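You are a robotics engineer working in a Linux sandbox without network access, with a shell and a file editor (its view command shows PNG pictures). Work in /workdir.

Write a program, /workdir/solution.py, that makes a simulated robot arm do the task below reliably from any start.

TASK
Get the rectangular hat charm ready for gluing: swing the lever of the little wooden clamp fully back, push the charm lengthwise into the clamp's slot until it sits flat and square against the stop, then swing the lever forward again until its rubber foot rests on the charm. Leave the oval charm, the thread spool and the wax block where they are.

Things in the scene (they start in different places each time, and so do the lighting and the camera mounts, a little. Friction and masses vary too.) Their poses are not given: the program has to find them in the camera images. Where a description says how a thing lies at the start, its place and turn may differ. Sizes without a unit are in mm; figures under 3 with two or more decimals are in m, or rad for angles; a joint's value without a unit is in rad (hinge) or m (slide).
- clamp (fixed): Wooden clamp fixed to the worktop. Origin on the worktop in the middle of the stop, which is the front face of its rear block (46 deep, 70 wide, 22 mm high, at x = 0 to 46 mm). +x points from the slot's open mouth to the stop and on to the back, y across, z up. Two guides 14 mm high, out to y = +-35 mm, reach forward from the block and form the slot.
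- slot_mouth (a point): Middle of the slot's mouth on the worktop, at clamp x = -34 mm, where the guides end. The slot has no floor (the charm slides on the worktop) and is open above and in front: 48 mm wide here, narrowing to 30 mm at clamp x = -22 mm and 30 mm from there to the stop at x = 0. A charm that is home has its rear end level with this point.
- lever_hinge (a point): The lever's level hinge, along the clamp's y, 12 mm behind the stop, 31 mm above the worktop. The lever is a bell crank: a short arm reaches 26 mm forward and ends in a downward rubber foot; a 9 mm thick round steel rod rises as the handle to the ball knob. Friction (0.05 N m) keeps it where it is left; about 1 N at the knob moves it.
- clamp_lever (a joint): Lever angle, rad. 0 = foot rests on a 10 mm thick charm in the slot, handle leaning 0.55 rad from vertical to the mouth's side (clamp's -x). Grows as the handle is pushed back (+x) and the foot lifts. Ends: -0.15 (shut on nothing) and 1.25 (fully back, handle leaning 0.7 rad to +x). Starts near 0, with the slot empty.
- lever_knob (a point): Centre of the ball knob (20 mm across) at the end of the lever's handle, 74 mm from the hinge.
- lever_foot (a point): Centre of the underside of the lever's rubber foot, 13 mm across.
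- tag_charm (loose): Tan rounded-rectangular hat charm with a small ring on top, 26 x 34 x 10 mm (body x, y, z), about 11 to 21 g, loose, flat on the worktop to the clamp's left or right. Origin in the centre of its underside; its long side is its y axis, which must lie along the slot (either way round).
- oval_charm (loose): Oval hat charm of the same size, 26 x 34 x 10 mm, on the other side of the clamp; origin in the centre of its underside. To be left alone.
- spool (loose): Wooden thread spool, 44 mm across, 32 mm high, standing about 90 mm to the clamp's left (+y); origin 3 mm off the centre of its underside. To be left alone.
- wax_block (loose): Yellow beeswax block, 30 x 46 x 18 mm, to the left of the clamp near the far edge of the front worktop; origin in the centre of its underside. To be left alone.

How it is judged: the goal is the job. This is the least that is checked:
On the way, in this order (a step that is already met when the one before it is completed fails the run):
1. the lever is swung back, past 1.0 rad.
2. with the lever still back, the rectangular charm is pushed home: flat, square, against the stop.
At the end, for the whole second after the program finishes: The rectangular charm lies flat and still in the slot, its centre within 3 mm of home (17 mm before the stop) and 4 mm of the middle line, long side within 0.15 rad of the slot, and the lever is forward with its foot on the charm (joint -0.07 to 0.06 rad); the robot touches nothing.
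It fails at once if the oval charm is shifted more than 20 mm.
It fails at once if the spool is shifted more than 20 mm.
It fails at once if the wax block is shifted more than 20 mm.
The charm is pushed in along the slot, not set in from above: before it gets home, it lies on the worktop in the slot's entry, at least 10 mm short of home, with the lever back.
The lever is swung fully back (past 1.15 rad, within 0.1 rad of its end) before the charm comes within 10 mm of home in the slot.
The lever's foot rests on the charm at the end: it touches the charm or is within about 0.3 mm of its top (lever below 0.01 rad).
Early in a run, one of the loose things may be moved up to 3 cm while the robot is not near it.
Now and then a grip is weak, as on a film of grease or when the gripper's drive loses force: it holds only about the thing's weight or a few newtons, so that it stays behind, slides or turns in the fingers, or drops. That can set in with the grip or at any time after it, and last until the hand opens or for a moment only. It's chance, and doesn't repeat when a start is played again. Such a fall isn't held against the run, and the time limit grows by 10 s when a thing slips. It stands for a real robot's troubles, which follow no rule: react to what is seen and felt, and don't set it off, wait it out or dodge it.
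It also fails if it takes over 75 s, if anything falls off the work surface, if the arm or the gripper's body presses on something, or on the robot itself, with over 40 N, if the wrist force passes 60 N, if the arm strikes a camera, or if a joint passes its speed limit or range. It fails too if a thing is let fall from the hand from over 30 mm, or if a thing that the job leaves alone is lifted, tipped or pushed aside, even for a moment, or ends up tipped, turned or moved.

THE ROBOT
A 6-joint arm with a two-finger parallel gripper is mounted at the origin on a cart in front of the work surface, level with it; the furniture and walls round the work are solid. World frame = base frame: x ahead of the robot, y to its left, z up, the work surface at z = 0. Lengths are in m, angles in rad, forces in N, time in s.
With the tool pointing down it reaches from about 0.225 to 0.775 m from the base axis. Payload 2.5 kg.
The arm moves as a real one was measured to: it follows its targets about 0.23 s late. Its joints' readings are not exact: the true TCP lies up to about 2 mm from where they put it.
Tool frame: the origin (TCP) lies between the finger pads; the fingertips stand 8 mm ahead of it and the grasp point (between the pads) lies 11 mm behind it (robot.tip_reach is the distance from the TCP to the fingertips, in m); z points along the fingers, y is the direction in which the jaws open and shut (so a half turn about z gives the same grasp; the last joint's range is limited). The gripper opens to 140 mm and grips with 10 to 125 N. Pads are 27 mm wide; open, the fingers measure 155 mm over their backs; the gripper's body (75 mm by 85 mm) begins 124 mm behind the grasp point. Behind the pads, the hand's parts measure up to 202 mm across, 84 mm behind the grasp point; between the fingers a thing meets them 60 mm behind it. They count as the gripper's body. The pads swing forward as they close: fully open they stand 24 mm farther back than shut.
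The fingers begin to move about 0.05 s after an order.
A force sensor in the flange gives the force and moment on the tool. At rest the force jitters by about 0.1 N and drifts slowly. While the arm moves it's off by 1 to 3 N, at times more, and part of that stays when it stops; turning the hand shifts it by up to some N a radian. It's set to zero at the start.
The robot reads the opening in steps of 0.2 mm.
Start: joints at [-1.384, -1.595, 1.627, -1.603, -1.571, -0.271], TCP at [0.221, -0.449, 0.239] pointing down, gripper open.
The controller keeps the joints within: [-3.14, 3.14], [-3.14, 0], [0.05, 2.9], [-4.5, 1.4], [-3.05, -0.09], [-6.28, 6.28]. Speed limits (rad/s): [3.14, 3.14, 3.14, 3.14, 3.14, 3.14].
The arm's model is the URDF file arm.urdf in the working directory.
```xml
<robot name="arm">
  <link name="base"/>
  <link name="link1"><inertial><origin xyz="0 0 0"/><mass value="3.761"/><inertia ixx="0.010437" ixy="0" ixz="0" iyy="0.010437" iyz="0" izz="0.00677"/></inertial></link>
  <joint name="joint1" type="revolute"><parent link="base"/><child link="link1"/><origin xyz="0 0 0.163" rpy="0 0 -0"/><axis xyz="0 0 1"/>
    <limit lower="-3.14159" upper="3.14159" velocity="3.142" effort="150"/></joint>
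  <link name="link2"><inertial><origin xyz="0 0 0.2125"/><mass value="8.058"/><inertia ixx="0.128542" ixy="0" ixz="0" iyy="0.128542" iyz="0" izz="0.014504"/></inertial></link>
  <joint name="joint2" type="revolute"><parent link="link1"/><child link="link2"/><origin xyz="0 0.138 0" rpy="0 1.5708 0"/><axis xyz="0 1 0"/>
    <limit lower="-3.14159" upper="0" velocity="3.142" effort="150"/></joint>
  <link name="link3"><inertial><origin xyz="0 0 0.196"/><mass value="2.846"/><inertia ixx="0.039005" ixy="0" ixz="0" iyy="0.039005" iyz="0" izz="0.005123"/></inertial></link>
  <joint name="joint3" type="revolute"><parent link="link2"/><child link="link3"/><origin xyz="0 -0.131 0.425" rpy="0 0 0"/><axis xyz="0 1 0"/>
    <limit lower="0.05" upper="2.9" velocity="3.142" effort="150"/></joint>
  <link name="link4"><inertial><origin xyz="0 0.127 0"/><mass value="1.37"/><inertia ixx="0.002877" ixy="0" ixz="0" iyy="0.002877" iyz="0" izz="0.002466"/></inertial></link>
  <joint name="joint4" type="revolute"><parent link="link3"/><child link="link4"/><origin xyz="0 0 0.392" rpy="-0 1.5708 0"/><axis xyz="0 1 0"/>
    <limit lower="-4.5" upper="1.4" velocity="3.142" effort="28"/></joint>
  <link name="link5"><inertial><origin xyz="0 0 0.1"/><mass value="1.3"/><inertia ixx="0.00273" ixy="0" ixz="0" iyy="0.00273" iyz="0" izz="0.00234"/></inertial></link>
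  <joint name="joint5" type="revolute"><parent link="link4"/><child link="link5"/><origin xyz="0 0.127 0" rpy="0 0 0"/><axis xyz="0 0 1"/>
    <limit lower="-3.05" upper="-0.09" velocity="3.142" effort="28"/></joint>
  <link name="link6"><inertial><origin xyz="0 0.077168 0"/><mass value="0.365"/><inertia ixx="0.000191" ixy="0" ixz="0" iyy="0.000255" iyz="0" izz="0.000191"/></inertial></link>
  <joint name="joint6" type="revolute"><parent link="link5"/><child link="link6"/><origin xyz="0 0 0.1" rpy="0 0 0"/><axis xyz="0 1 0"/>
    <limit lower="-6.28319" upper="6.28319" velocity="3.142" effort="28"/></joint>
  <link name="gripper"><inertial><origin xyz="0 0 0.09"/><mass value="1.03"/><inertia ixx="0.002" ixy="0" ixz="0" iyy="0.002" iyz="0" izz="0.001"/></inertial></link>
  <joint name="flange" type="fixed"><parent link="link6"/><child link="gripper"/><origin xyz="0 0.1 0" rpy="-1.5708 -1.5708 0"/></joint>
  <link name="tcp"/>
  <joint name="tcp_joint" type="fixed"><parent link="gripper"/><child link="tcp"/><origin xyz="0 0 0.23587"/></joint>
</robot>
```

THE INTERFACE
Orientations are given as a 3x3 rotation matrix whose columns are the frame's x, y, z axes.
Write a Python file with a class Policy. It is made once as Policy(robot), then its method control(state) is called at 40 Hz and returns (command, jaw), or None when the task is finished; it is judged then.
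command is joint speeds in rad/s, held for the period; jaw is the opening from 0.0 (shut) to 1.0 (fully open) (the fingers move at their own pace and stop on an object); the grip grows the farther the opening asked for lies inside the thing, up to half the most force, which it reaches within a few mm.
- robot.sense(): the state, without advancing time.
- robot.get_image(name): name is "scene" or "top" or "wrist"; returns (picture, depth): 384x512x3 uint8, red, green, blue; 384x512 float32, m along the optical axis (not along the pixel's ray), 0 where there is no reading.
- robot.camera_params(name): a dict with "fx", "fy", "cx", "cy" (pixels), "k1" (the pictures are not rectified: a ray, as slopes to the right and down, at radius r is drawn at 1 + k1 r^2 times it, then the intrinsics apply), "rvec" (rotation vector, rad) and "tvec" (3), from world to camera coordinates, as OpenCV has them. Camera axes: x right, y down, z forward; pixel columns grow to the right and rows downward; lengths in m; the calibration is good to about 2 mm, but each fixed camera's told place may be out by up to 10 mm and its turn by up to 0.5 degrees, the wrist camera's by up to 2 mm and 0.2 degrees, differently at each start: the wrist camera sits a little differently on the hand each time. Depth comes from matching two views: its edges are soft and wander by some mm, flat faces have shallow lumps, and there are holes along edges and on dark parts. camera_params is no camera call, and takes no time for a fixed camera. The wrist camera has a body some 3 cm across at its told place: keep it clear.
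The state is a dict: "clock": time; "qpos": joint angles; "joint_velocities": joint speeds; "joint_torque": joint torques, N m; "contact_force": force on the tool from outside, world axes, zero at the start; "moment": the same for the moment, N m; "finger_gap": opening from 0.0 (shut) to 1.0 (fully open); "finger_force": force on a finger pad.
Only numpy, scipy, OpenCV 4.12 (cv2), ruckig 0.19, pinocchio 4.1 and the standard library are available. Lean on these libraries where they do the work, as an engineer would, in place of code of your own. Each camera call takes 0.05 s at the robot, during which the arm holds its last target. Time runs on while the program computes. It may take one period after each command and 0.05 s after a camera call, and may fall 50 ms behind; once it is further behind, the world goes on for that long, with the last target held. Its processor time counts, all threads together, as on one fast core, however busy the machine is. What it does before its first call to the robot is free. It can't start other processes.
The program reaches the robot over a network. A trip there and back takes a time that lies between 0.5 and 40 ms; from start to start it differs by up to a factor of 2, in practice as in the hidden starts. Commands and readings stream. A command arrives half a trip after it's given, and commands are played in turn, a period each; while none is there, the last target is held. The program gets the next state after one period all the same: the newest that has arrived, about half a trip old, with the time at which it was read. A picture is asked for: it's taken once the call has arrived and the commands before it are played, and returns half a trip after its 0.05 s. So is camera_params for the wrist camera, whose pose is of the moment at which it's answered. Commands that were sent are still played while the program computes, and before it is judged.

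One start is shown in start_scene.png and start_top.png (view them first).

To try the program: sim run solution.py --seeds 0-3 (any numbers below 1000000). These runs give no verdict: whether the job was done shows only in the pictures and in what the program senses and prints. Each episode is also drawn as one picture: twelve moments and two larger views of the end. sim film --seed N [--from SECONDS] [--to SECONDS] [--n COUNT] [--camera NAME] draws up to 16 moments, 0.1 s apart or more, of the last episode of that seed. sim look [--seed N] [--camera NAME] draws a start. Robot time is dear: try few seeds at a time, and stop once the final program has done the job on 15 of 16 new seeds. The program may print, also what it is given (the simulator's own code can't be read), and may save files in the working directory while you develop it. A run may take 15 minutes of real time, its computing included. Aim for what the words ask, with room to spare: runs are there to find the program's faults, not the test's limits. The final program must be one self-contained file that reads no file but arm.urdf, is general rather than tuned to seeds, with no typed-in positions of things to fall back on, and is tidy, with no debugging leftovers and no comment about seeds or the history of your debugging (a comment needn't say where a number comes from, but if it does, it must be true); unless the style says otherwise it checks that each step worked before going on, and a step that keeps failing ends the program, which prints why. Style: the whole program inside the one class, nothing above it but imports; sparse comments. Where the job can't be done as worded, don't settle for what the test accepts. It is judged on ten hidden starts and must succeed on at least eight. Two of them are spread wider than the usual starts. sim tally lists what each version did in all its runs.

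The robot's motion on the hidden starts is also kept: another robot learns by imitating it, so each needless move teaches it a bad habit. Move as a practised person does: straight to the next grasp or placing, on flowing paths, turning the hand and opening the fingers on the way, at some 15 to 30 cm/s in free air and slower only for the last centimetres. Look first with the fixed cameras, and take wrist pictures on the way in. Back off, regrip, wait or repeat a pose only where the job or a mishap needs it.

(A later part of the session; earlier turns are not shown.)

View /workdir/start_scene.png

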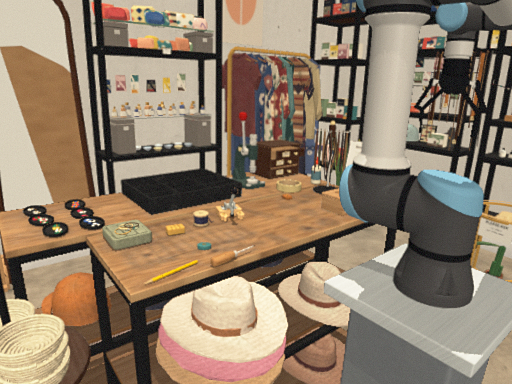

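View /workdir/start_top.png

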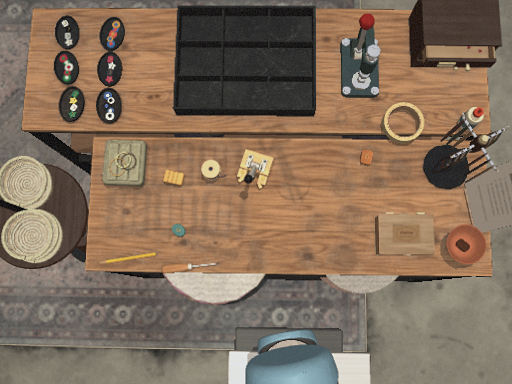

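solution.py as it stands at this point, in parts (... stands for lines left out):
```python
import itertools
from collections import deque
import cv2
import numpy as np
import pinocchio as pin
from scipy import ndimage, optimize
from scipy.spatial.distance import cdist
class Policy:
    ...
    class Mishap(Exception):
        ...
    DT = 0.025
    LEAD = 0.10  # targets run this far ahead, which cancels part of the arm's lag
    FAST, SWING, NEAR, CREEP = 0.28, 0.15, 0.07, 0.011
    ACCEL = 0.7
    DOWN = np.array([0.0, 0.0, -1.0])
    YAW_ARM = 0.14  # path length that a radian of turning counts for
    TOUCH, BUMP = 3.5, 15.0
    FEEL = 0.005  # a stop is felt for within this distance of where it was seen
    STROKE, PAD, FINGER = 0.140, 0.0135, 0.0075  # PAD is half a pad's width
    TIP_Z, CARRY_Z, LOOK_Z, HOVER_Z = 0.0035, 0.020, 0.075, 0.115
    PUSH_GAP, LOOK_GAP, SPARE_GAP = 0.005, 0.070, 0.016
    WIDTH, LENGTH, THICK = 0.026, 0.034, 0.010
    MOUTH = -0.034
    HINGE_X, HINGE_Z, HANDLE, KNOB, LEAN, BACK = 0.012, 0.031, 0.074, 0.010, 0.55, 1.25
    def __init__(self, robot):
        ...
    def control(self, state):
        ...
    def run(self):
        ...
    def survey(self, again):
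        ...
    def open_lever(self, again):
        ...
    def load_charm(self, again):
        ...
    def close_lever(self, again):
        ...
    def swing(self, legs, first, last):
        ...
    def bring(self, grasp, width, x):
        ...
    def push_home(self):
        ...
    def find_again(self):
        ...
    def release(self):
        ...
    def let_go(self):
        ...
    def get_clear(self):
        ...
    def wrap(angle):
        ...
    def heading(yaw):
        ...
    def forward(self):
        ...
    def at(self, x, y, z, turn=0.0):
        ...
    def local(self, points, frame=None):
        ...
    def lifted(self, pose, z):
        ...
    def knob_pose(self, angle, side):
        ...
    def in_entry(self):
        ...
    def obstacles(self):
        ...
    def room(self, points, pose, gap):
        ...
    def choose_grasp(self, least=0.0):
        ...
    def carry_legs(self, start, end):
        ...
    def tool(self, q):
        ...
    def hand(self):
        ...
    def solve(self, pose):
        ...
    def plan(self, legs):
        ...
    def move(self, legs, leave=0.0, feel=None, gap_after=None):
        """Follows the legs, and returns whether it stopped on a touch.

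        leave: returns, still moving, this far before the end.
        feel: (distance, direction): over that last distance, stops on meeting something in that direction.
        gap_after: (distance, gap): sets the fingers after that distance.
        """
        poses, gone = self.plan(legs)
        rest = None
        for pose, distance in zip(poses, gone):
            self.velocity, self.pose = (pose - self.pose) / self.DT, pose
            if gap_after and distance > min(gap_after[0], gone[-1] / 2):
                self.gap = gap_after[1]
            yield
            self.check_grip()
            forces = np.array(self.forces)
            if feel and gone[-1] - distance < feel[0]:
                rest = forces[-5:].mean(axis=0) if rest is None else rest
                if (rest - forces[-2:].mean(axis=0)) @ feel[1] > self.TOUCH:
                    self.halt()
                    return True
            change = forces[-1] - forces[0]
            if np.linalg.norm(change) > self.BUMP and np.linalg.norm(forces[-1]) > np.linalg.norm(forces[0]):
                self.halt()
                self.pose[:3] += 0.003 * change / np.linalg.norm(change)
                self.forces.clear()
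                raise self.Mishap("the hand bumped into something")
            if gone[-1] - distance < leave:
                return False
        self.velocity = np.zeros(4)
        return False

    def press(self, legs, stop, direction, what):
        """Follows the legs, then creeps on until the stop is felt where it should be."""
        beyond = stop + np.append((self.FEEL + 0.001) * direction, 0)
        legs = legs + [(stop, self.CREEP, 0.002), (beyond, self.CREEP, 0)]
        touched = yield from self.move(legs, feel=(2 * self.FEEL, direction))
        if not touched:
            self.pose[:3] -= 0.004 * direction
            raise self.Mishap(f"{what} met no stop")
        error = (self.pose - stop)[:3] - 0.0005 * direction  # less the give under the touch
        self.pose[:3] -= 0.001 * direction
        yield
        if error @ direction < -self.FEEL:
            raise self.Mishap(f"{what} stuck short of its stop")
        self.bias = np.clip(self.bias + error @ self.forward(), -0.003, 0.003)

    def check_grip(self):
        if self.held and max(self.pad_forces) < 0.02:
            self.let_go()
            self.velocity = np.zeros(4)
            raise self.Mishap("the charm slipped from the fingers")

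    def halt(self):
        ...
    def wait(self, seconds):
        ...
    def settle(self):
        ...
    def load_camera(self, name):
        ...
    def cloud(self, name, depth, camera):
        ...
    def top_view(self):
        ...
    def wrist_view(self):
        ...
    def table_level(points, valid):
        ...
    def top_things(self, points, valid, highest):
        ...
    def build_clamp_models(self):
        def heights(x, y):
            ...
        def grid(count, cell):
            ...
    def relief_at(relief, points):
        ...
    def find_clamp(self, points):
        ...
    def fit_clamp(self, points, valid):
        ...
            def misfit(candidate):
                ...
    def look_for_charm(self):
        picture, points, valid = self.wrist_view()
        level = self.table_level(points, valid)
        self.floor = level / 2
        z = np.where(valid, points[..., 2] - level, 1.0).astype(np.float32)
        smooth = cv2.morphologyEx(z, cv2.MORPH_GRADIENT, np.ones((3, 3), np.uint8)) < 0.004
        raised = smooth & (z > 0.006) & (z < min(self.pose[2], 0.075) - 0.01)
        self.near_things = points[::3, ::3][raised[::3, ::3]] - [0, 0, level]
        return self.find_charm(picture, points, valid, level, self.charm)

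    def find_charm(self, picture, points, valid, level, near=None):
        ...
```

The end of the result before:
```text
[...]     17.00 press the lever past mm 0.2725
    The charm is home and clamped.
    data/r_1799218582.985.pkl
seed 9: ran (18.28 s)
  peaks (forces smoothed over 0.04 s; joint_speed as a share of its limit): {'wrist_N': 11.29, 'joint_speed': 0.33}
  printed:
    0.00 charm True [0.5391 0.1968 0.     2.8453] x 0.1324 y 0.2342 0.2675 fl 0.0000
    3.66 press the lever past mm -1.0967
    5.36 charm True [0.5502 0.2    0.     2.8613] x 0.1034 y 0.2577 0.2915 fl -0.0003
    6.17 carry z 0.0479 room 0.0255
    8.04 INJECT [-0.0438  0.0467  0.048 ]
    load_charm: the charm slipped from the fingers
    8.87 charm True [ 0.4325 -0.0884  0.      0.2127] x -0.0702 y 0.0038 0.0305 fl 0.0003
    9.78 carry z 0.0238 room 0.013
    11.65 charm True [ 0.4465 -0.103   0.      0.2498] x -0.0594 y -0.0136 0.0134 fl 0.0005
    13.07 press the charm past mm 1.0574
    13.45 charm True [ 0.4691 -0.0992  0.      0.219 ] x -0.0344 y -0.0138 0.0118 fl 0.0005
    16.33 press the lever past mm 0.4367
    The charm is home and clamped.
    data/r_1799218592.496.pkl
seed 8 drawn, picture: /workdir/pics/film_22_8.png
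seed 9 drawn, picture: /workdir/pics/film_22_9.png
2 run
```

```bash
cd /workdir; cat > ed.py <<'E'
s=open('solution.py').read()
def R(a,b):
    global s
    assert s.count(a)==1,(s.count(a),a)
    s=s.replace(a,b)
R("""                if (rest - forces[-2:].mean(axis=0)) @ feel[1] > self.TOUCH:
""","""                if (rest - forces[-2:].mean(axis=0)) @ feel[1] > self.TOUCH and self.pad_forces[-1] > 0.8:
""")
R("if error @ direction < -self.FEEL:","if error @ direction < -(self.FEEL / 2 if self.bias else self.FEEL):")
R("-0.003, 0.003)","-0.004, 0.004)")
R('''creeps on until the stop is felt where it should be."""''','''creeps on until the stop is felt; once the bias is known, within half the margin."""''')
open('solution.py','w').write(s)
E
python3 ed.py; sed -n 1,330p solution.py; awk 'length>120' solution.py
```

```text
import itertools
from collections import deque

import cv2
import numpy as np
import pinocchio as pin
from scipy import ndimage, optimize
from scipy.spatial.distance import cdist


class Policy:
    """Swings the clamp's lever back, pushes the charm home and closes the lever on it.

    A hand pose is (x, y, z, yaw) of the fingertips, tool pointing down. A leg of a
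    path is (pose, speed, radius of the corner at its end).
    """

    class Mishap(Exception):
        pass

    DT = 0.025
    LEAD = 0.10  # targets run this far ahead, which cancels part of the arm's lag
    FAST, SWING, NEAR, CREEP = 0.28, 0.15, 0.07, 0.011
    ACCEL = 0.7
    DOWN = np.array([0.0, 0.0, -1.0])
    YAW_ARM = 0.14  # path length that a radian of turning counts for
    TOUCH, BUMP = 3.5, 15.0
    FEEL = 0.005  # a stop is felt for within this distance of where it was seen

    STROKE, PAD, FINGER = 0.140, 0.0135, 0.0075  # PAD is half a pad's width
    TIP_Z, CARRY_Z, LOOK_Z, HOVER_Z = 0.0035, 0.020, 0.075, 0.115
    PUSH_GAP, LOOK_GAP, SPARE_GAP = 0.005, 0.070, 0.016

    WIDTH, LENGTH, THICK = 0.026, 0.034, 0.010
    MOUTH = -0.034
    HINGE_X, HINGE_Z, HANDLE, KNOB, LEAN, BACK = 0.012, 0.031, 0.074, 0.010, 0.55, 1.25

    def __init__(self, robot):
        self.model = pin.buildModelFromUrdf("arm.urdf")
        self.data = self.model.createData()
        self.tcp = self.model.getFrameId("tcp")
        self.build_clamp_models()
        self.robot = robot
        self.tip = np.array([0.0, 0.0, robot.tip_reach])
        self.state = robot.sense()
        self.q = np.array(self.state["qpos"])
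        self.pose = self.hand()
        self.start = self.pose.copy()
        self.velocity = np.zeros(4)
        self.gap = self.STROKE
        self.held = None  # the charm's size between the fingers
        self.forces, self.pad_forces = deque(maxlen=12), deque(maxlen=3)
        self.rays, self.cameras, self.view = {}, {}, None
        for name in ("top", "wrist"):
            self.load_camera(name)
        self.mount = self.tool(self.q).actInv(self.cameras["wrist"])
        self.top_shift = np.zeros(2)
        self.floor = 0.0
        self.bias = 0.0  # how much farther ahead of the hand things are felt than seen
        self.clamp = self.charm = None
        self.charm_outline = None
        self.things = self.near_things = np.empty((0, 3))
        self.job = self.run()

    def control(self, state):
        self.state = state
        self.forces.append(np.array(state["contact_force"]))
        self.pad_forces.append(state["finger_force"])
        try:
            next(self.job)
        except StopIteration:
            return None
        goal = self.solve(self.pose + self.LEAD * self.velocity)
        speeds = (goal - self.q) / self.DT
        speeds /= max(1.0, np.abs(speeds).max() / 2.4)
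        self.q = self.q + speeds * self.DT
        return speeds, self.gap / self.STROKE

    # The job

    def run(self):
        for step, tries in ((self.survey, 3), (self.open_lever, 3), (self.load_charm, 6), (self.close_lever, 3)):
            for attempt in range(tries):
                try:
                    yield from step(attempt > 0)
                    break
                except self.Mishap as mishap:
                    reason = f"{step.__name__}: {mishap}"
                    print(reason)
                    yield from self.get_clear()
            else:
                print(f"Giving up after {tries} tries at {reason}")
                yield from self.settle()
                return
        print("The charm is home and clamped.")

    def survey(self, again):
        picture, points, valid = self.top_view()
        self.clamp = self.find_clamp(points[valid])
        if not self.find_charm(picture, points, valid, 0.0):
            raise self.Mishap("the charm is not in sight")
        self.things = self.top_things(points, valid, np.inf)
        yield

    def open_lever(self, again):
        self.gap = 0.0
        if again:
            yield from self.move([(self.at(-0.085, 0, self.HOVER_Z), self.FAST, 0)])
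            yield from self.settle()
        else:
            yield from self.move([(self.at(-0.085, 0, 0.084), self.FAST, 0.03),
                                  (self.at(-0.055, 0, 0.084), self.SWING, 0)], leave=0.065)
        rough = self.clamp[:2].copy()
        self.fit_clamp(*self.wrist_view()[1:])
        shift = self.clamp[:2] - rough
        self.top_shift += shift
        self.charm[:2] += shift
        self.things[:, :2] += shift
        yield from self.swing([(self.at(-0.080, 0, 0.081), self.FAST, 0.02)], -0.1, self.BACK)

    def load_charm(self, again):
        if again:
            yield from self.find_again()
        else:
            grasp = self.choose_grasp(-np.inf)[0]
            yield from self.move([(self.at(0.025, 0, self.HOVER_Z), self.FAST, 0.03),
                                  (self.lifted(grasp, self.HOVER_Z), self.FAST, 0.06),
                                  (self.lifted(grasp, 0.025), self.FAST, 0)],
                                 leave=0.06, gap_after=(0.03, self.LOOK_GAP))
            if not self.look_for_charm():
                yield from self.find_again()
        if not self.in_entry():
            grasp, width = self.choose_grasp()
            if width == self.LENGTH:
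                yield from self.bring(grasp, width, self.MOUTH - 0.05)
                yield from self.find_again()
                grasp, width = self.choose_grasp()
                if width == self.LENGTH:
                    raise self.Mishap("there is no room to take the charm by its sides")
            yield from self.bring(grasp, width, self.MOUTH - 0.012)
            yield from self.move([(self.at(self.MOUTH - 0.047, 0, self.TIP_Z), self.SWING, 0)])
            picture, points, valid = self.wrist_view()
            self.fit_clamp(points, valid)
            self.find_charm(picture, points, valid, self.table_level(points, valid), self.pose)
            if not self.in_entry():
                raise self.Mishap("the charm does not lie straight before the slot")
        yield from self.push_home()

    def close_lever(self, again):
        self.gap = 0.0
        behind = self.knob_pose(self.BACK, -1)
        behind[:3] += 0.008 * self.forward() - [0, 0, 0.004]
        top = self.HOVER_Z + 0.003
        legs = [(self.lifted(self.pose, top) if again else self.at(0.005, 0, top), self.FAST, 0.04),
                (self.lifted(behind, top), self.FAST, 0.018), (behind, self.SWING, 0.006)]
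        if not again:
            legs.insert(0, (self.at(self.MOUTH - 0.022, 0, 0.075), self.FAST, 0.03))
        yield from self.swing(legs, self.BACK - 0.1, 0.0)
        away = self.pose + np.append(0.012 * self.forward(), 0)
        yield from self.move([(away, self.SWING, 0.008), (self.lifted(away, 0.13), self.FAST, 0)])

    def swing(self, legs, first, last):
        """Pushes the knob along its arc with the side of the shut fingers until the lever stops."""
        side = np.sign(last - first)
        margin = side * self.FEEL / (self.HANDLE * np.cos(last - self.LEAN))
        arc = [(self.knob_pose(a, side), self.SWING, 0.02) for a in np.linspace(first, last - margin, 9)]
        yield from self.press(legs + arc, self.knob_pose(last, side), side * self.forward(), "the lever")

    def bring(self, grasp, width, x):
        """Picks the charm up and sets it down, lying along the slot, with its centre at clamp x."""
        self.gap = width + self.SPARE_GAP
        above = self.lifted(grasp, min(0.04, self.pose[2]))
        yield from self.move([(above, self.FAST, 0.015), (self.lifted(grasp, 0.016), self.SWING, 0.005),
                              (grasp, self.NEAR, 0)])
        yield from self.settle()
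        self.gap = width - 0.003
        yield
        _, points, valid = self.top_view()
        self.things = np.vstack([self.things, self.top_things(points, valid, 0.05)])
        turn = np.pi / 2 * np.sign(self.wrap(grasp[3] - self.clamp[3])) if width == self.LENGTH else 0.0
        ahead = self.local(self.charm, grasp)[0] + self.bias
        landing = self.at(x - 0.008 - ahead * np.cos(turn), -ahead * np.sin(turn), self.TIP_Z + 0.0005, turn)
        legs = self.carry_legs(grasp, landing)
        for _ in range(30):
            yield
            if self.state["finger_force"] > 2.0:
                break
        yield from self.wait(0.05)
        if self.state["finger_force"] < 0.02 or self.state["finger_gap"] * self.STROKE > width + 0.003:
            raise self.Mishap("the fingers have not caught the charm")
        self.held = width
        self.forces.clear()  # closing presses the charm on the worktop, which is no bump
        legs += [(self.lifted(landing, 0.011), self.NEAR, 0.004), (landing, 0.025, 0.002),
                 (landing + np.append(0.008 * self.forward(), 0), 0.04, 0)]
        yield from self.move(legs, feel=(0.020, self.DOWN))
        yield from self.release()

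    def push_home(self):
        rear = self.local(self.charm_outline)[:, 0].min()
        behind = min(rear, self.MOUTH) - self.PAD - 0.003
        here = self.local(self.pose) - [self.bias, 0, 0]
        legs = []
        if here[2] > 0.02:
            self.gap = self.PUSH_GAP
            behind = min(behind - 0.003, self.MOUTH - 0.02)
            legs = [(self.at(behind, 0, max(here[2], self.LOOK_Z)), self.FAST, 0.015),
                    (self.at(behind, 0, 0.015), self.SWING, 0.005), (self.at(behind, 0, self.TIP_Z), self.NEAR, 0.002)]
        else:
            if here[0] + self.PAD > rear - 0.0005:
                yield from self.move([(self.at(behind, 0, self.TIP_Z), self.NEAR, 0)])
                yield from self.settle()
            self.gap = self.PUSH_GAP
            yield from self.wait(0.05)
        home = self.MOUTH - self.PAD
        legs.append((self.at(home - self.FEEL, 0, self.TIP_Z), 0.05, 0.002))
        yield from self.press(legs, self.at(home, 0, self.TIP_Z), self.forward(), "the charm")
        yield from self.move([(self.at(home - 0.007, 0, self.TIP_Z + 0.002), self.NEAR, 0.005),
                              (self.at(self.MOUTH - 0.022, 0, 0.075), self.FAST, 0)], leave=0.045)
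        picture, points, valid = self.wrist_view()
        self.find_charm(picture, points, valid, self.table_level(points, valid), self.at(-0.017, 0, 0))
        if self.charm_outline is None or abs(self.local(self.charm_outline)[:, 0].min() - self.MOUTH) > 0.003:
            raise self.Mishap("the charm's rear end is not level with the slot's mouth")

    def find_again(self):
        """Looks from above where the charm was last known to be, then wider, then with the top camera."""
        for reach in ("close", "wide", "top", "close"):
            if reach == "top":
                yield from self.move([(self.start, self.FAST, 0)])
                yield from self.settle()
                if not self.find_charm(*self.top_view(), 0.0):
                    break
                continue
            view = self.choose_grasp(-np.inf)[0]
            view[:2] -= (0.012 if reach == "close" else 0.04) * self.heading(view[3])
            if abs(self.local(self.charm)[1]) < 0.02 and self.local(self.charm)[0] > -0.06:
                view = self.at(-0.065, 0, 0)
            far = np.linalg.norm(view[:2] - self.pose[:2]) > 0.06
            by_lever = np.linalg.norm(view[:2] - self.knob_pose(self.BACK, 0)[:2]) < 0.11
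            height = 0.16 if reach == "wide" else self.HOVER_Z if far or by_lever else self.LOOK_Z
            legs = [(self.lifted(self.pose, height), self.FAST, 0.03)] if self.pose[2] < height - 0.02 else []
            yield from self.move(legs + [(self.lifted(view, height), self.FAST, 0)],
                                 gap_after=(0.03, self.LOOK_GAP))
            if self.look_for_charm() or self.in_entry():
                return
        raise self.Mishap("the charm is not in sight")

    def release(self):
        self.gap = self.held + 0.008
        self.let_go()
        yield from self.wait(0.1)

    def let_go(self):
        self.charm = self.hand() + [0, 0, 0, np.pi / 2 if self.held == self.LENGTH else 0.0]
        self.held = None

    def get_clear(self):
        """After a mishap: puts down what is still held and backs the fingers off what they met."""
        try:
            if self.held:
                yield from self.move([(self.lifted(self.pose, self.TIP_Z), 0.025, 0)], feel=(np.inf, self.DOWN))
                yield from self.release()
            elif self.gap > self.PUSH_GAP:
                self.gap = max(self.gap, self.state["finger_gap"] * self.STROKE + 0.008)
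            elif self.gap == 0.0:
                yield from self.move([(self.lifted(self.pose, self.HOVER_Z + 0.003), self.SWING, 0)])
        except self.Mishap as mishap:
            print(f"get_clear: {mishap}")
        yield from self.wait(0.1)

    # Where to put the hand

    @staticmethod
    def wrap(angle):
        return (angle + np.pi) % (2 * np.pi) - np.pi

    @staticmethod
    def heading(yaw):
        return np.array([np.cos(yaw), np.sin(yaw)])

    def forward(self):
        return np.append(self.heading(self.clamp[3]), 0.0)

    def at(self, x, y, z, turn=0.0):
        """The hand pose for a place given in the clamp's frame."""
        yaw = self.clamp[3]
        xy = self.clamp[:2] + (x + self.bias) * self.heading(yaw) + y * self.heading(yaw + np.pi / 2)
        return np.array([*xy, z + self.floor, yaw + turn])

    def local(self, points, frame=None):
        frame = self.clamp if frame is None else frame
        c, s = self.heading(frame[3])
        return (points[..., :3] - frame[:3]) @ np.array([[c, -s, 0], [s, c, 0], [0, 0, 1]])

    def lifted(self, pose, z):
        return np.array([pose[0], pose[1], z + self.floor, pose[3]])

    def knob_pose(self, angle, side):
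        """Fingers against the knob, just below its middle, pushing it back (side 1) or forward (-1)."""
        x = self.HINGE_X + self.HANDLE * np.sin(angle - self.LEAN)
        z = self.HINGE_Z + self.HANDLE * np.cos(angle - self.LEAN)
        return self.at(x - side * (self.KNOB + self.PAD), 0, z - 0.0045)

    def in_entry(self):
        if self.charm_outline is None:
            return False
        x, y, _ = self.local(self.charm_outline).T
        if x.min() > -0.05:
            return x.min() < -0.025 and np.abs(y).max() < 0.021
        skew = self.wrap(2 * (self.charm[3] - self.clamp[3])) / 2
        return x.min() > -0.085 and abs(y.max() + y.min()) / 2 < 0.006 and abs(skew) < 0.25

    def obstacles(self):
        seen = np.vstack([self.things[np.linalg.norm(self.things[:, :2] - self.at(0.006, 0, 0)[:2], axis=1) > 0.062],
                          self.near_things])
        x, y, z = np.abs(self.local(seen, self.charm * [1, 1, 0, 1])).T
        own = (np.hypot(x, y) < 0.026) & (z < 0.017) | (x < 0.021) & (y < 0.017) & (z < 0.04)
        c, s = self.heading(self.clamp[3])
        clamp = self.clamp_points @ np.array([[c, s, 0], [-s, c, 0], [0, 0, 1]]) + self.clamp[:3]
        return np.vstack([seen[~own], clamp])

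    def room(self, points, pose, gap):
        """Least level distance from the points to the hand as it comes down to the pose."""
        x, y, z = self.local(points, pose).T
        parts = ((0.0, 0.0, self.PAD, gap / 2 + self.FINGER, -0.01), (0.0, 0.0, 0.020, gap / 2 + 0.034, 0.058),
                 (0.0, 0.0, 0.043, 0.070, 0.125), (*self.mount.translation[:2] * [1, -1], 0.03, 0.04, 0.185))
        return min(np.maximum(np.abs(x - cx) - hx, np.abs(y - cy) - hy)[z > low].min(initial=1.0)
                   for cx, cy, hx, hy, low in parts)

    def choose_grasp(self, least=0.0):
        """The grasp with room that needs least turning: across the charm, or failing that along it."""
                path += list((1 - u) ** 2 * entry + 2 * u * (1 - u) * corner + u ** 2 * (corner + radius * along[i + 1]))
```

```bash
cd /workdir; cat > ed.py <<'E'
s=open('solution.py').read()
def R(a,b):
    global s
    assert s.count(a)==1,(s.count(a),a)
    s=s.replace(a,b)
R("""                path += list((1 - u) ** 2 * entry + 2 * u * (1 - u) * corner + u ** 2 * (corner + radius * along[i + 1]))
""","""                path += list(corner + radius * (u ** 2 * along[i + 1] - (1 - u) ** 2 * along[i]))
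""")
R("""                                 gap_after=(0.03, self.LOOK_GAP))
            if self.look""","""                                 gap_after=(0.045, self.LOOK_GAP))
            if self.look""")
R("min(self.pose[2], 0.075) - 0.01)","min(self.hand()[2], self.LOOK_Z) - 0.012)")
R("""            if self.state["finger_force"] > 2.0:
""","""            if self.pinching(width):
""")
R("""        if self.state["finger_force"] < 0.02 or self.state["finger_gap"] * self.STROKE > width + 0.003:
""","""        if not self.pinching(width):
""")
R("""    def check_grip(self):
""","""    def pinching(self, width):
        return self.state["finger_force"] > 0.02 and self.state["finger_gap"] * self.STROKE < width + 0.002

    def check_grip(self):
""")
R("""        parts = ((0.0""","""        # pads, links, body and wrist camera: centre, half sizes and the height at which each begins
        parts = ((0.0""")
open('solution.py','w').write(s)
E
python3 ed.py; sim run solution.py --seeds 100-107
```

```text
seed 100: ran (15.67 s)
  peaks (forces smoothed over 0.04 s; joint_speed as a share of its limit): {'wrist_N': 11.08, 'joint_speed': 0.51}
  printed:
    The charm is home and clamped.
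seed 101: ran (16.57 s)
  peaks (forces smoothed over 0.04 s; joint_speed as a share of its limit): {'wrist_N': 9.54, 'joint_speed': 0.47}
  printed:
    The charm is home and clamped.
seed 102: ran (17.52 s)
  peaks (forces smoothed over 0.04 s; joint_speed as a share of its limit): {'wrist_N': 9.66, 'joint_speed': 0.26}
  printed:
    The charm is home and clamped.
seed 103: ran (16.52 s)
  peaks (forces smoothed over 0.04 s; joint_speed as a share of its limit): {'wrist_N': 11.59, 'joint_speed': 0.24}
  printed:
    The charm is home and clamped.
seed 104: ran (16.27 s)
  peaks (forces smoothed over 0.04 s; joint_speed as a share of its limit): {'wrist_N': 10.33, 'joint_speed': 0.54}
  printed:
    The charm is home and clamped.
seed 105: ran (16.52 s)
  peaks (forces smoothed over 0.04 s; joint_speed as a share of its limit): {'wrist_N': 12.19, 'joint_speed': 0.55}
  printed:
    The charm is home and clamped.
seed 106: ran (15.95 s)
  peaks (forces smoothed over 0.04 s; joint_speed as a share of its limit): {'wrist_N': 9.86, 'joint_speed': 0.25}
  printed:
    The charm is home and clamped.
seed 107: ran (15.87 s)
  peaks (forces smoothed over 0.04 s; joint_speed as a share of its limit): {'wrist_N': 12.3, 'joint_speed': 0.29}
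  printed:
    The charm is home and clamped.
seed 100 drawn, picture: /workdir/pics/film_30_100.png
seed 101 drawn, picture: /workdir/pics/film_30_101.png
seed 102 drawn, picture: /workdir/pics/film_30_102.png
seed 103 drawn, picture: /workdir/pics/film_30_103.png
seed 104 drawn, picture: /workdir/pics/film_30_104.png
seed 105 drawn, picture: /workdir/pics/film_30_105.png
seed 106 drawn, picture: /workdir/pics/film_30_106.png
seed 107 drawn, picture: /workdir/pics/film_30_107.png
8 run
```

```bash
cd /workdir; cat > mon.py <<'E'
import cv2,glob,sys,numpy as np
T=[]
for s in range(int(sys.argv[1]),int(sys.argv[2])+1):
    im=cv2.imread(sorted(glob.glob(f'pics/film_*_{s}.png'))[-1])
    a=cv2.resize(im[835:975,255:395],(300,300),interpolation=cv2.INTER_CUBIC);b=im[800:1020,680:1160]
    b=cv2.resize(b,(654,300));t=np.hstack([a,b]);t=cv2.convertScaleAbs(t,alpha=1.3);cv2.putText(t,str(s),(5,20),0,.7,(255,255,255),2);T.append(t)
cv2.imwrite('a.png',np.vstack([np.hstack(T[i:i+2]) for i in range(0,len(T),2)]))
E
python3 mon.py 100 107; sim film --seed 102 --camera wrist --from 11 --to 17.5 --n 12
```

View /workdir/a.png

```text
picture: /workdir/pics/part_1_102.png
```

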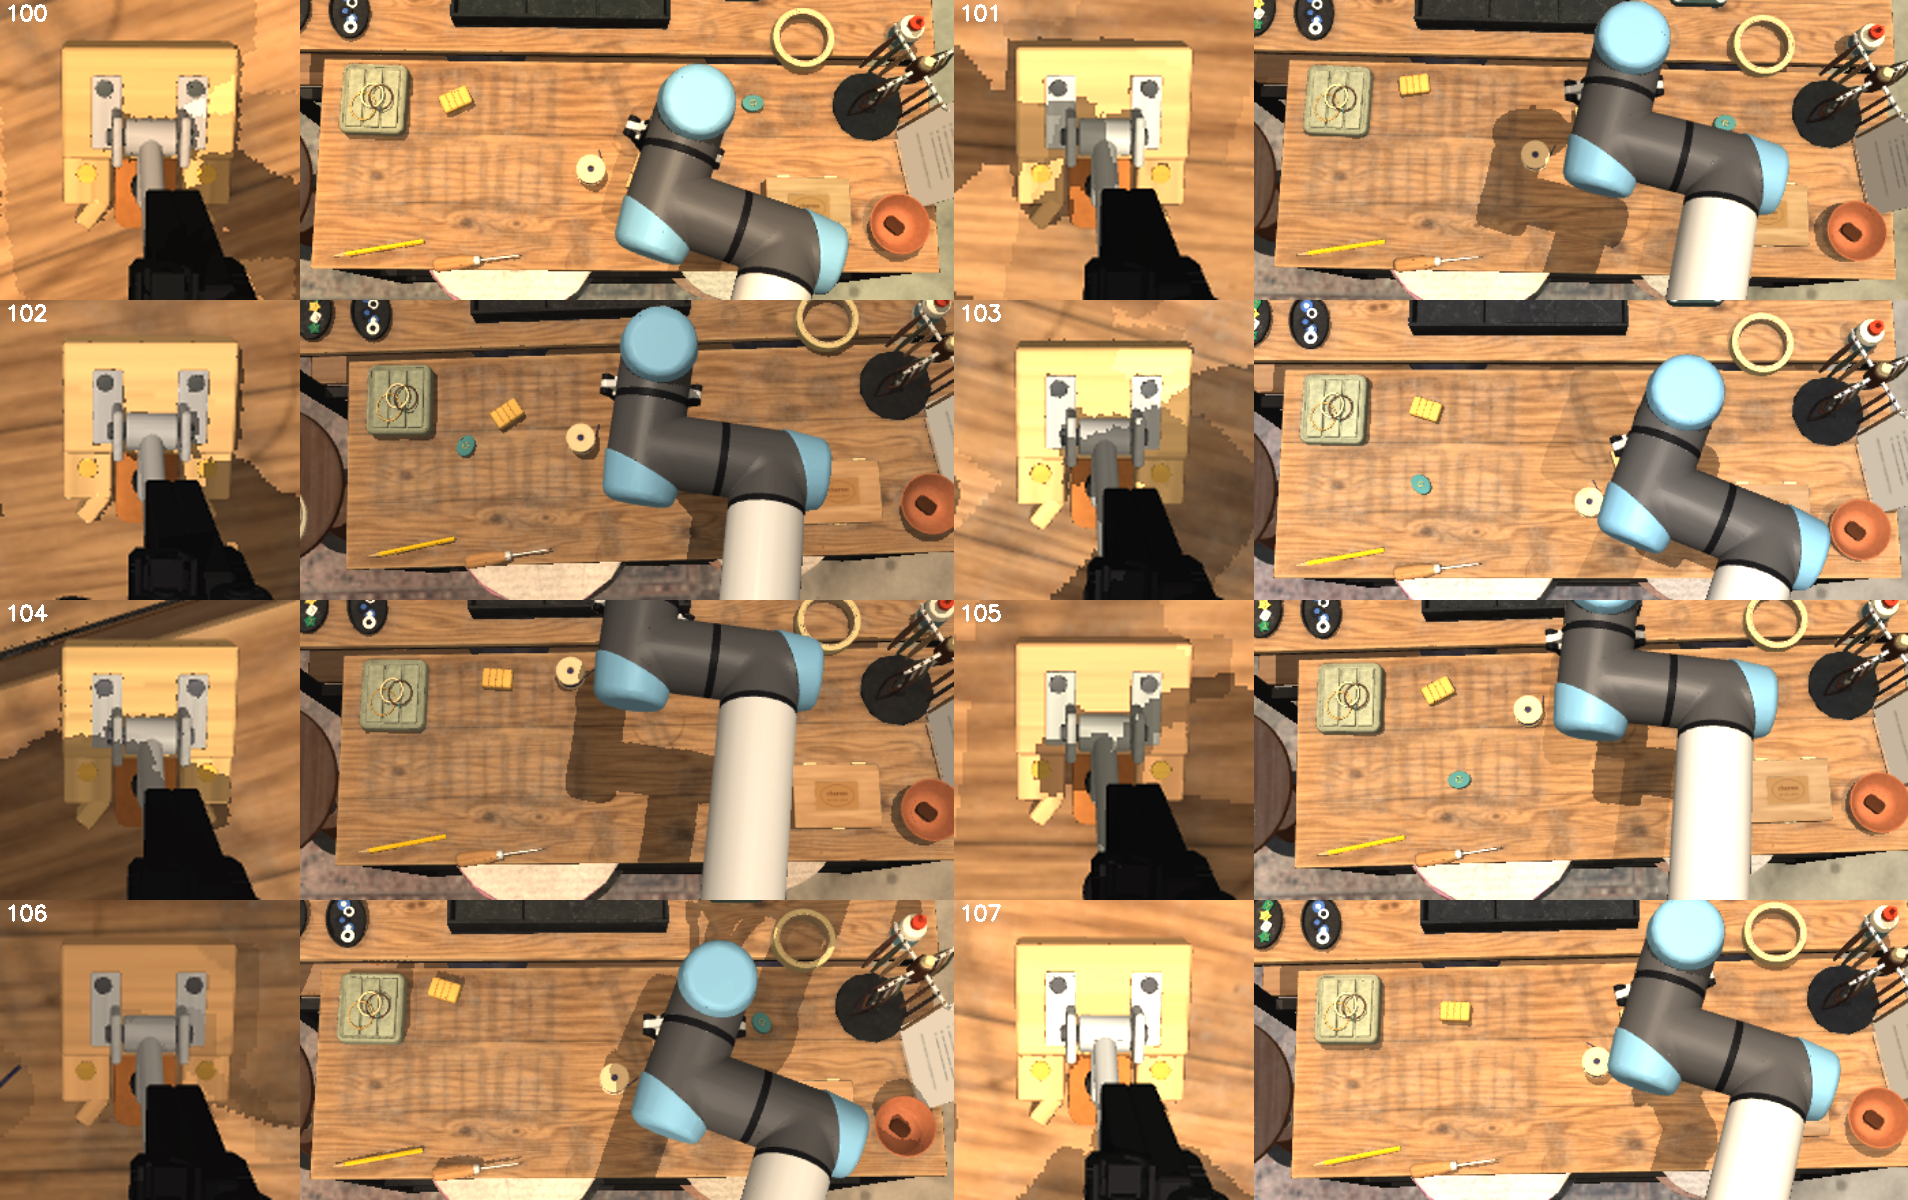

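```bash
cd /workdir; cat > lv.py <<'E'
import pickle,glob,numpy as np
for f in sorted(glob.glob('data/r_*.pkl')):
    log,pics,cl,ev=pickle.load(open(f,'rb'))
    if 'lever' not in ev[-1]:continue
    log=log[-90:];x=np.array([(l[2][:2]-cl[:2])@[np.cos(cl[3]),np.sin(cl[3])] for l in log])*1e3;ff=np.array([l[0]['finger_force'] for l in log])
    k=45+ff[45:].argmax();a=k
    while ff[a]>.55:a-=1
    b=k
    while ff[b]>0:b+=1
    print('rise at %.2f  peak %.1f at %.2f  last contact %.2f (%.2f N) free %.2f  later contact %.2f'%(x[a],ff[k],x[k],x[b-1],ff[b-1],x[b],ff[b:].max()))
E
python3 lv.py; sim run solution.py --seeds 108-115 | grep -v drawn; python3 mon.py 108 115
```

View /workdir/a.png

```text
rise at -3.08  peak 3.5 at -3.92  last contact -3.28 (0.49 N) free -2.69  later contact 0.00
rise at -2.90  peak 3.4 at -3.70  last contact -3.07 (0.47 N) free -2.50  later contact 0.00
rise at -5.64  peak 4.5 at -6.53  last contact -5.86 (0.99 N) free -5.28  later contact 0.00
rise at -4.03  peak 4.1 at -4.95  last contact -4.30 (0.79 N) free -3.73  later contact 0.00
rise at -4.04  peak 4.1 at -4.97  last contact -4.34 (0.82 N) free -3.75  later contact 0.00
rise at -2.62  peak 4.2 at -3.53  last contact -2.90 (0.93 N) free -2.31  later contact 0.00
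rise at -3.90  peak 4.4 at -4.99  last contact -3.98 (0.04 N) free -3.13  later contact 0.00
rise at -4.97  peak 4.1 at -6.00  last contact -5.33 (0.95 N) free -4.75  later contact 0.00
rise at -2.32  peak 4.0 at -3.38  last contact -2.69 (0.86 N) free -2.13  later contact 0.00
rise at -2.48  peak 4.0 at -3.51  last contact -2.83 (0.89 N) free -2.26  later contact 0.00
rise at -3.55  peak 4.2 at -4.56  last contact -3.92 (0.93 N) free -3.34  later contact 0.00
rise at -3.29  peak 3.6 at -4.16  last contact -3.50 (0.63 N) free -2.90  later contact 0.00
rise at -3.95  peak 4.1 at -4.97  last contact -4.29 (0.94 N) free -3.72  later contact 0.00
seed 108: ran (16.0 s)
  peaks (forces smoothed over 0.04 s; joint_speed as a share of its limit): {'wrist_N': 11.44, 'joint_speed': 0.25}
  printed:
    The charm is home and clamped.
seed 109: ran (15.4 s, 0.05 s of it while the program computed)
  peaks (forces smoothed over 0.04 s; joint_speed as a share of its limit): {'wrist_N': 11.34, 'joint_speed': 0.27}
  printed:
    The charm is home and clamped.
seed 110: ran (23.88 s)
  peaks (forces smoothed over 0.04 s; joint_speed as a share of its limit): {'wrist_N': 14.48, 'joint_speed': 0.64}
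  printed:
    load_charm: the hand bumped into something
    load_charm: the hand bumped into something
    The charm is home and clamped.
seed 111: ran (15.89 s, 0.07 s of it while the program computed)
  peaks (forces smoothed over 0.04 s; joint_speed as a share of its limit): {'wrist_N': 11.76, 'joint_speed': 0.31}
  printed:
    The charm is home and clamped.
seed 112: ran (15.82 s)
  peaks (forces smoothed over 0.04 s; joint_speed as a share of its limit): {'wrist_N': 11.92, 'joint_speed': 0.53}
  printed:
    The charm is home and clamped.
seed 113: ran (15.34 s)
  peaks (forces smoothed over 0.04 s; joint_speed as a share of its limit): {'wrist_N': 12.09, 'joint_speed': 0.36}
  printed:
    The charm is home and clamped.
seed 114: stopped at 6.18 s: the arm or the gripper's body pressed on something with over 40 N (gripper body/arm wrist3 on card_spinner_c11) (6.18 s)
  peaks (forces smoothed over 0.04 s; joint_speed as a share of its limit): {'wrist_N': 39.33, 'joint_speed': 0.58}
seed 115: ran (15.97 s)
  peaks (forces smoothed over 0.04 s; joint_speed as a share of its limit): {'wrist_N': 11.45, 'joint_speed': 0.55}
  printed:
    The charm is home and clamped.
8 run
```

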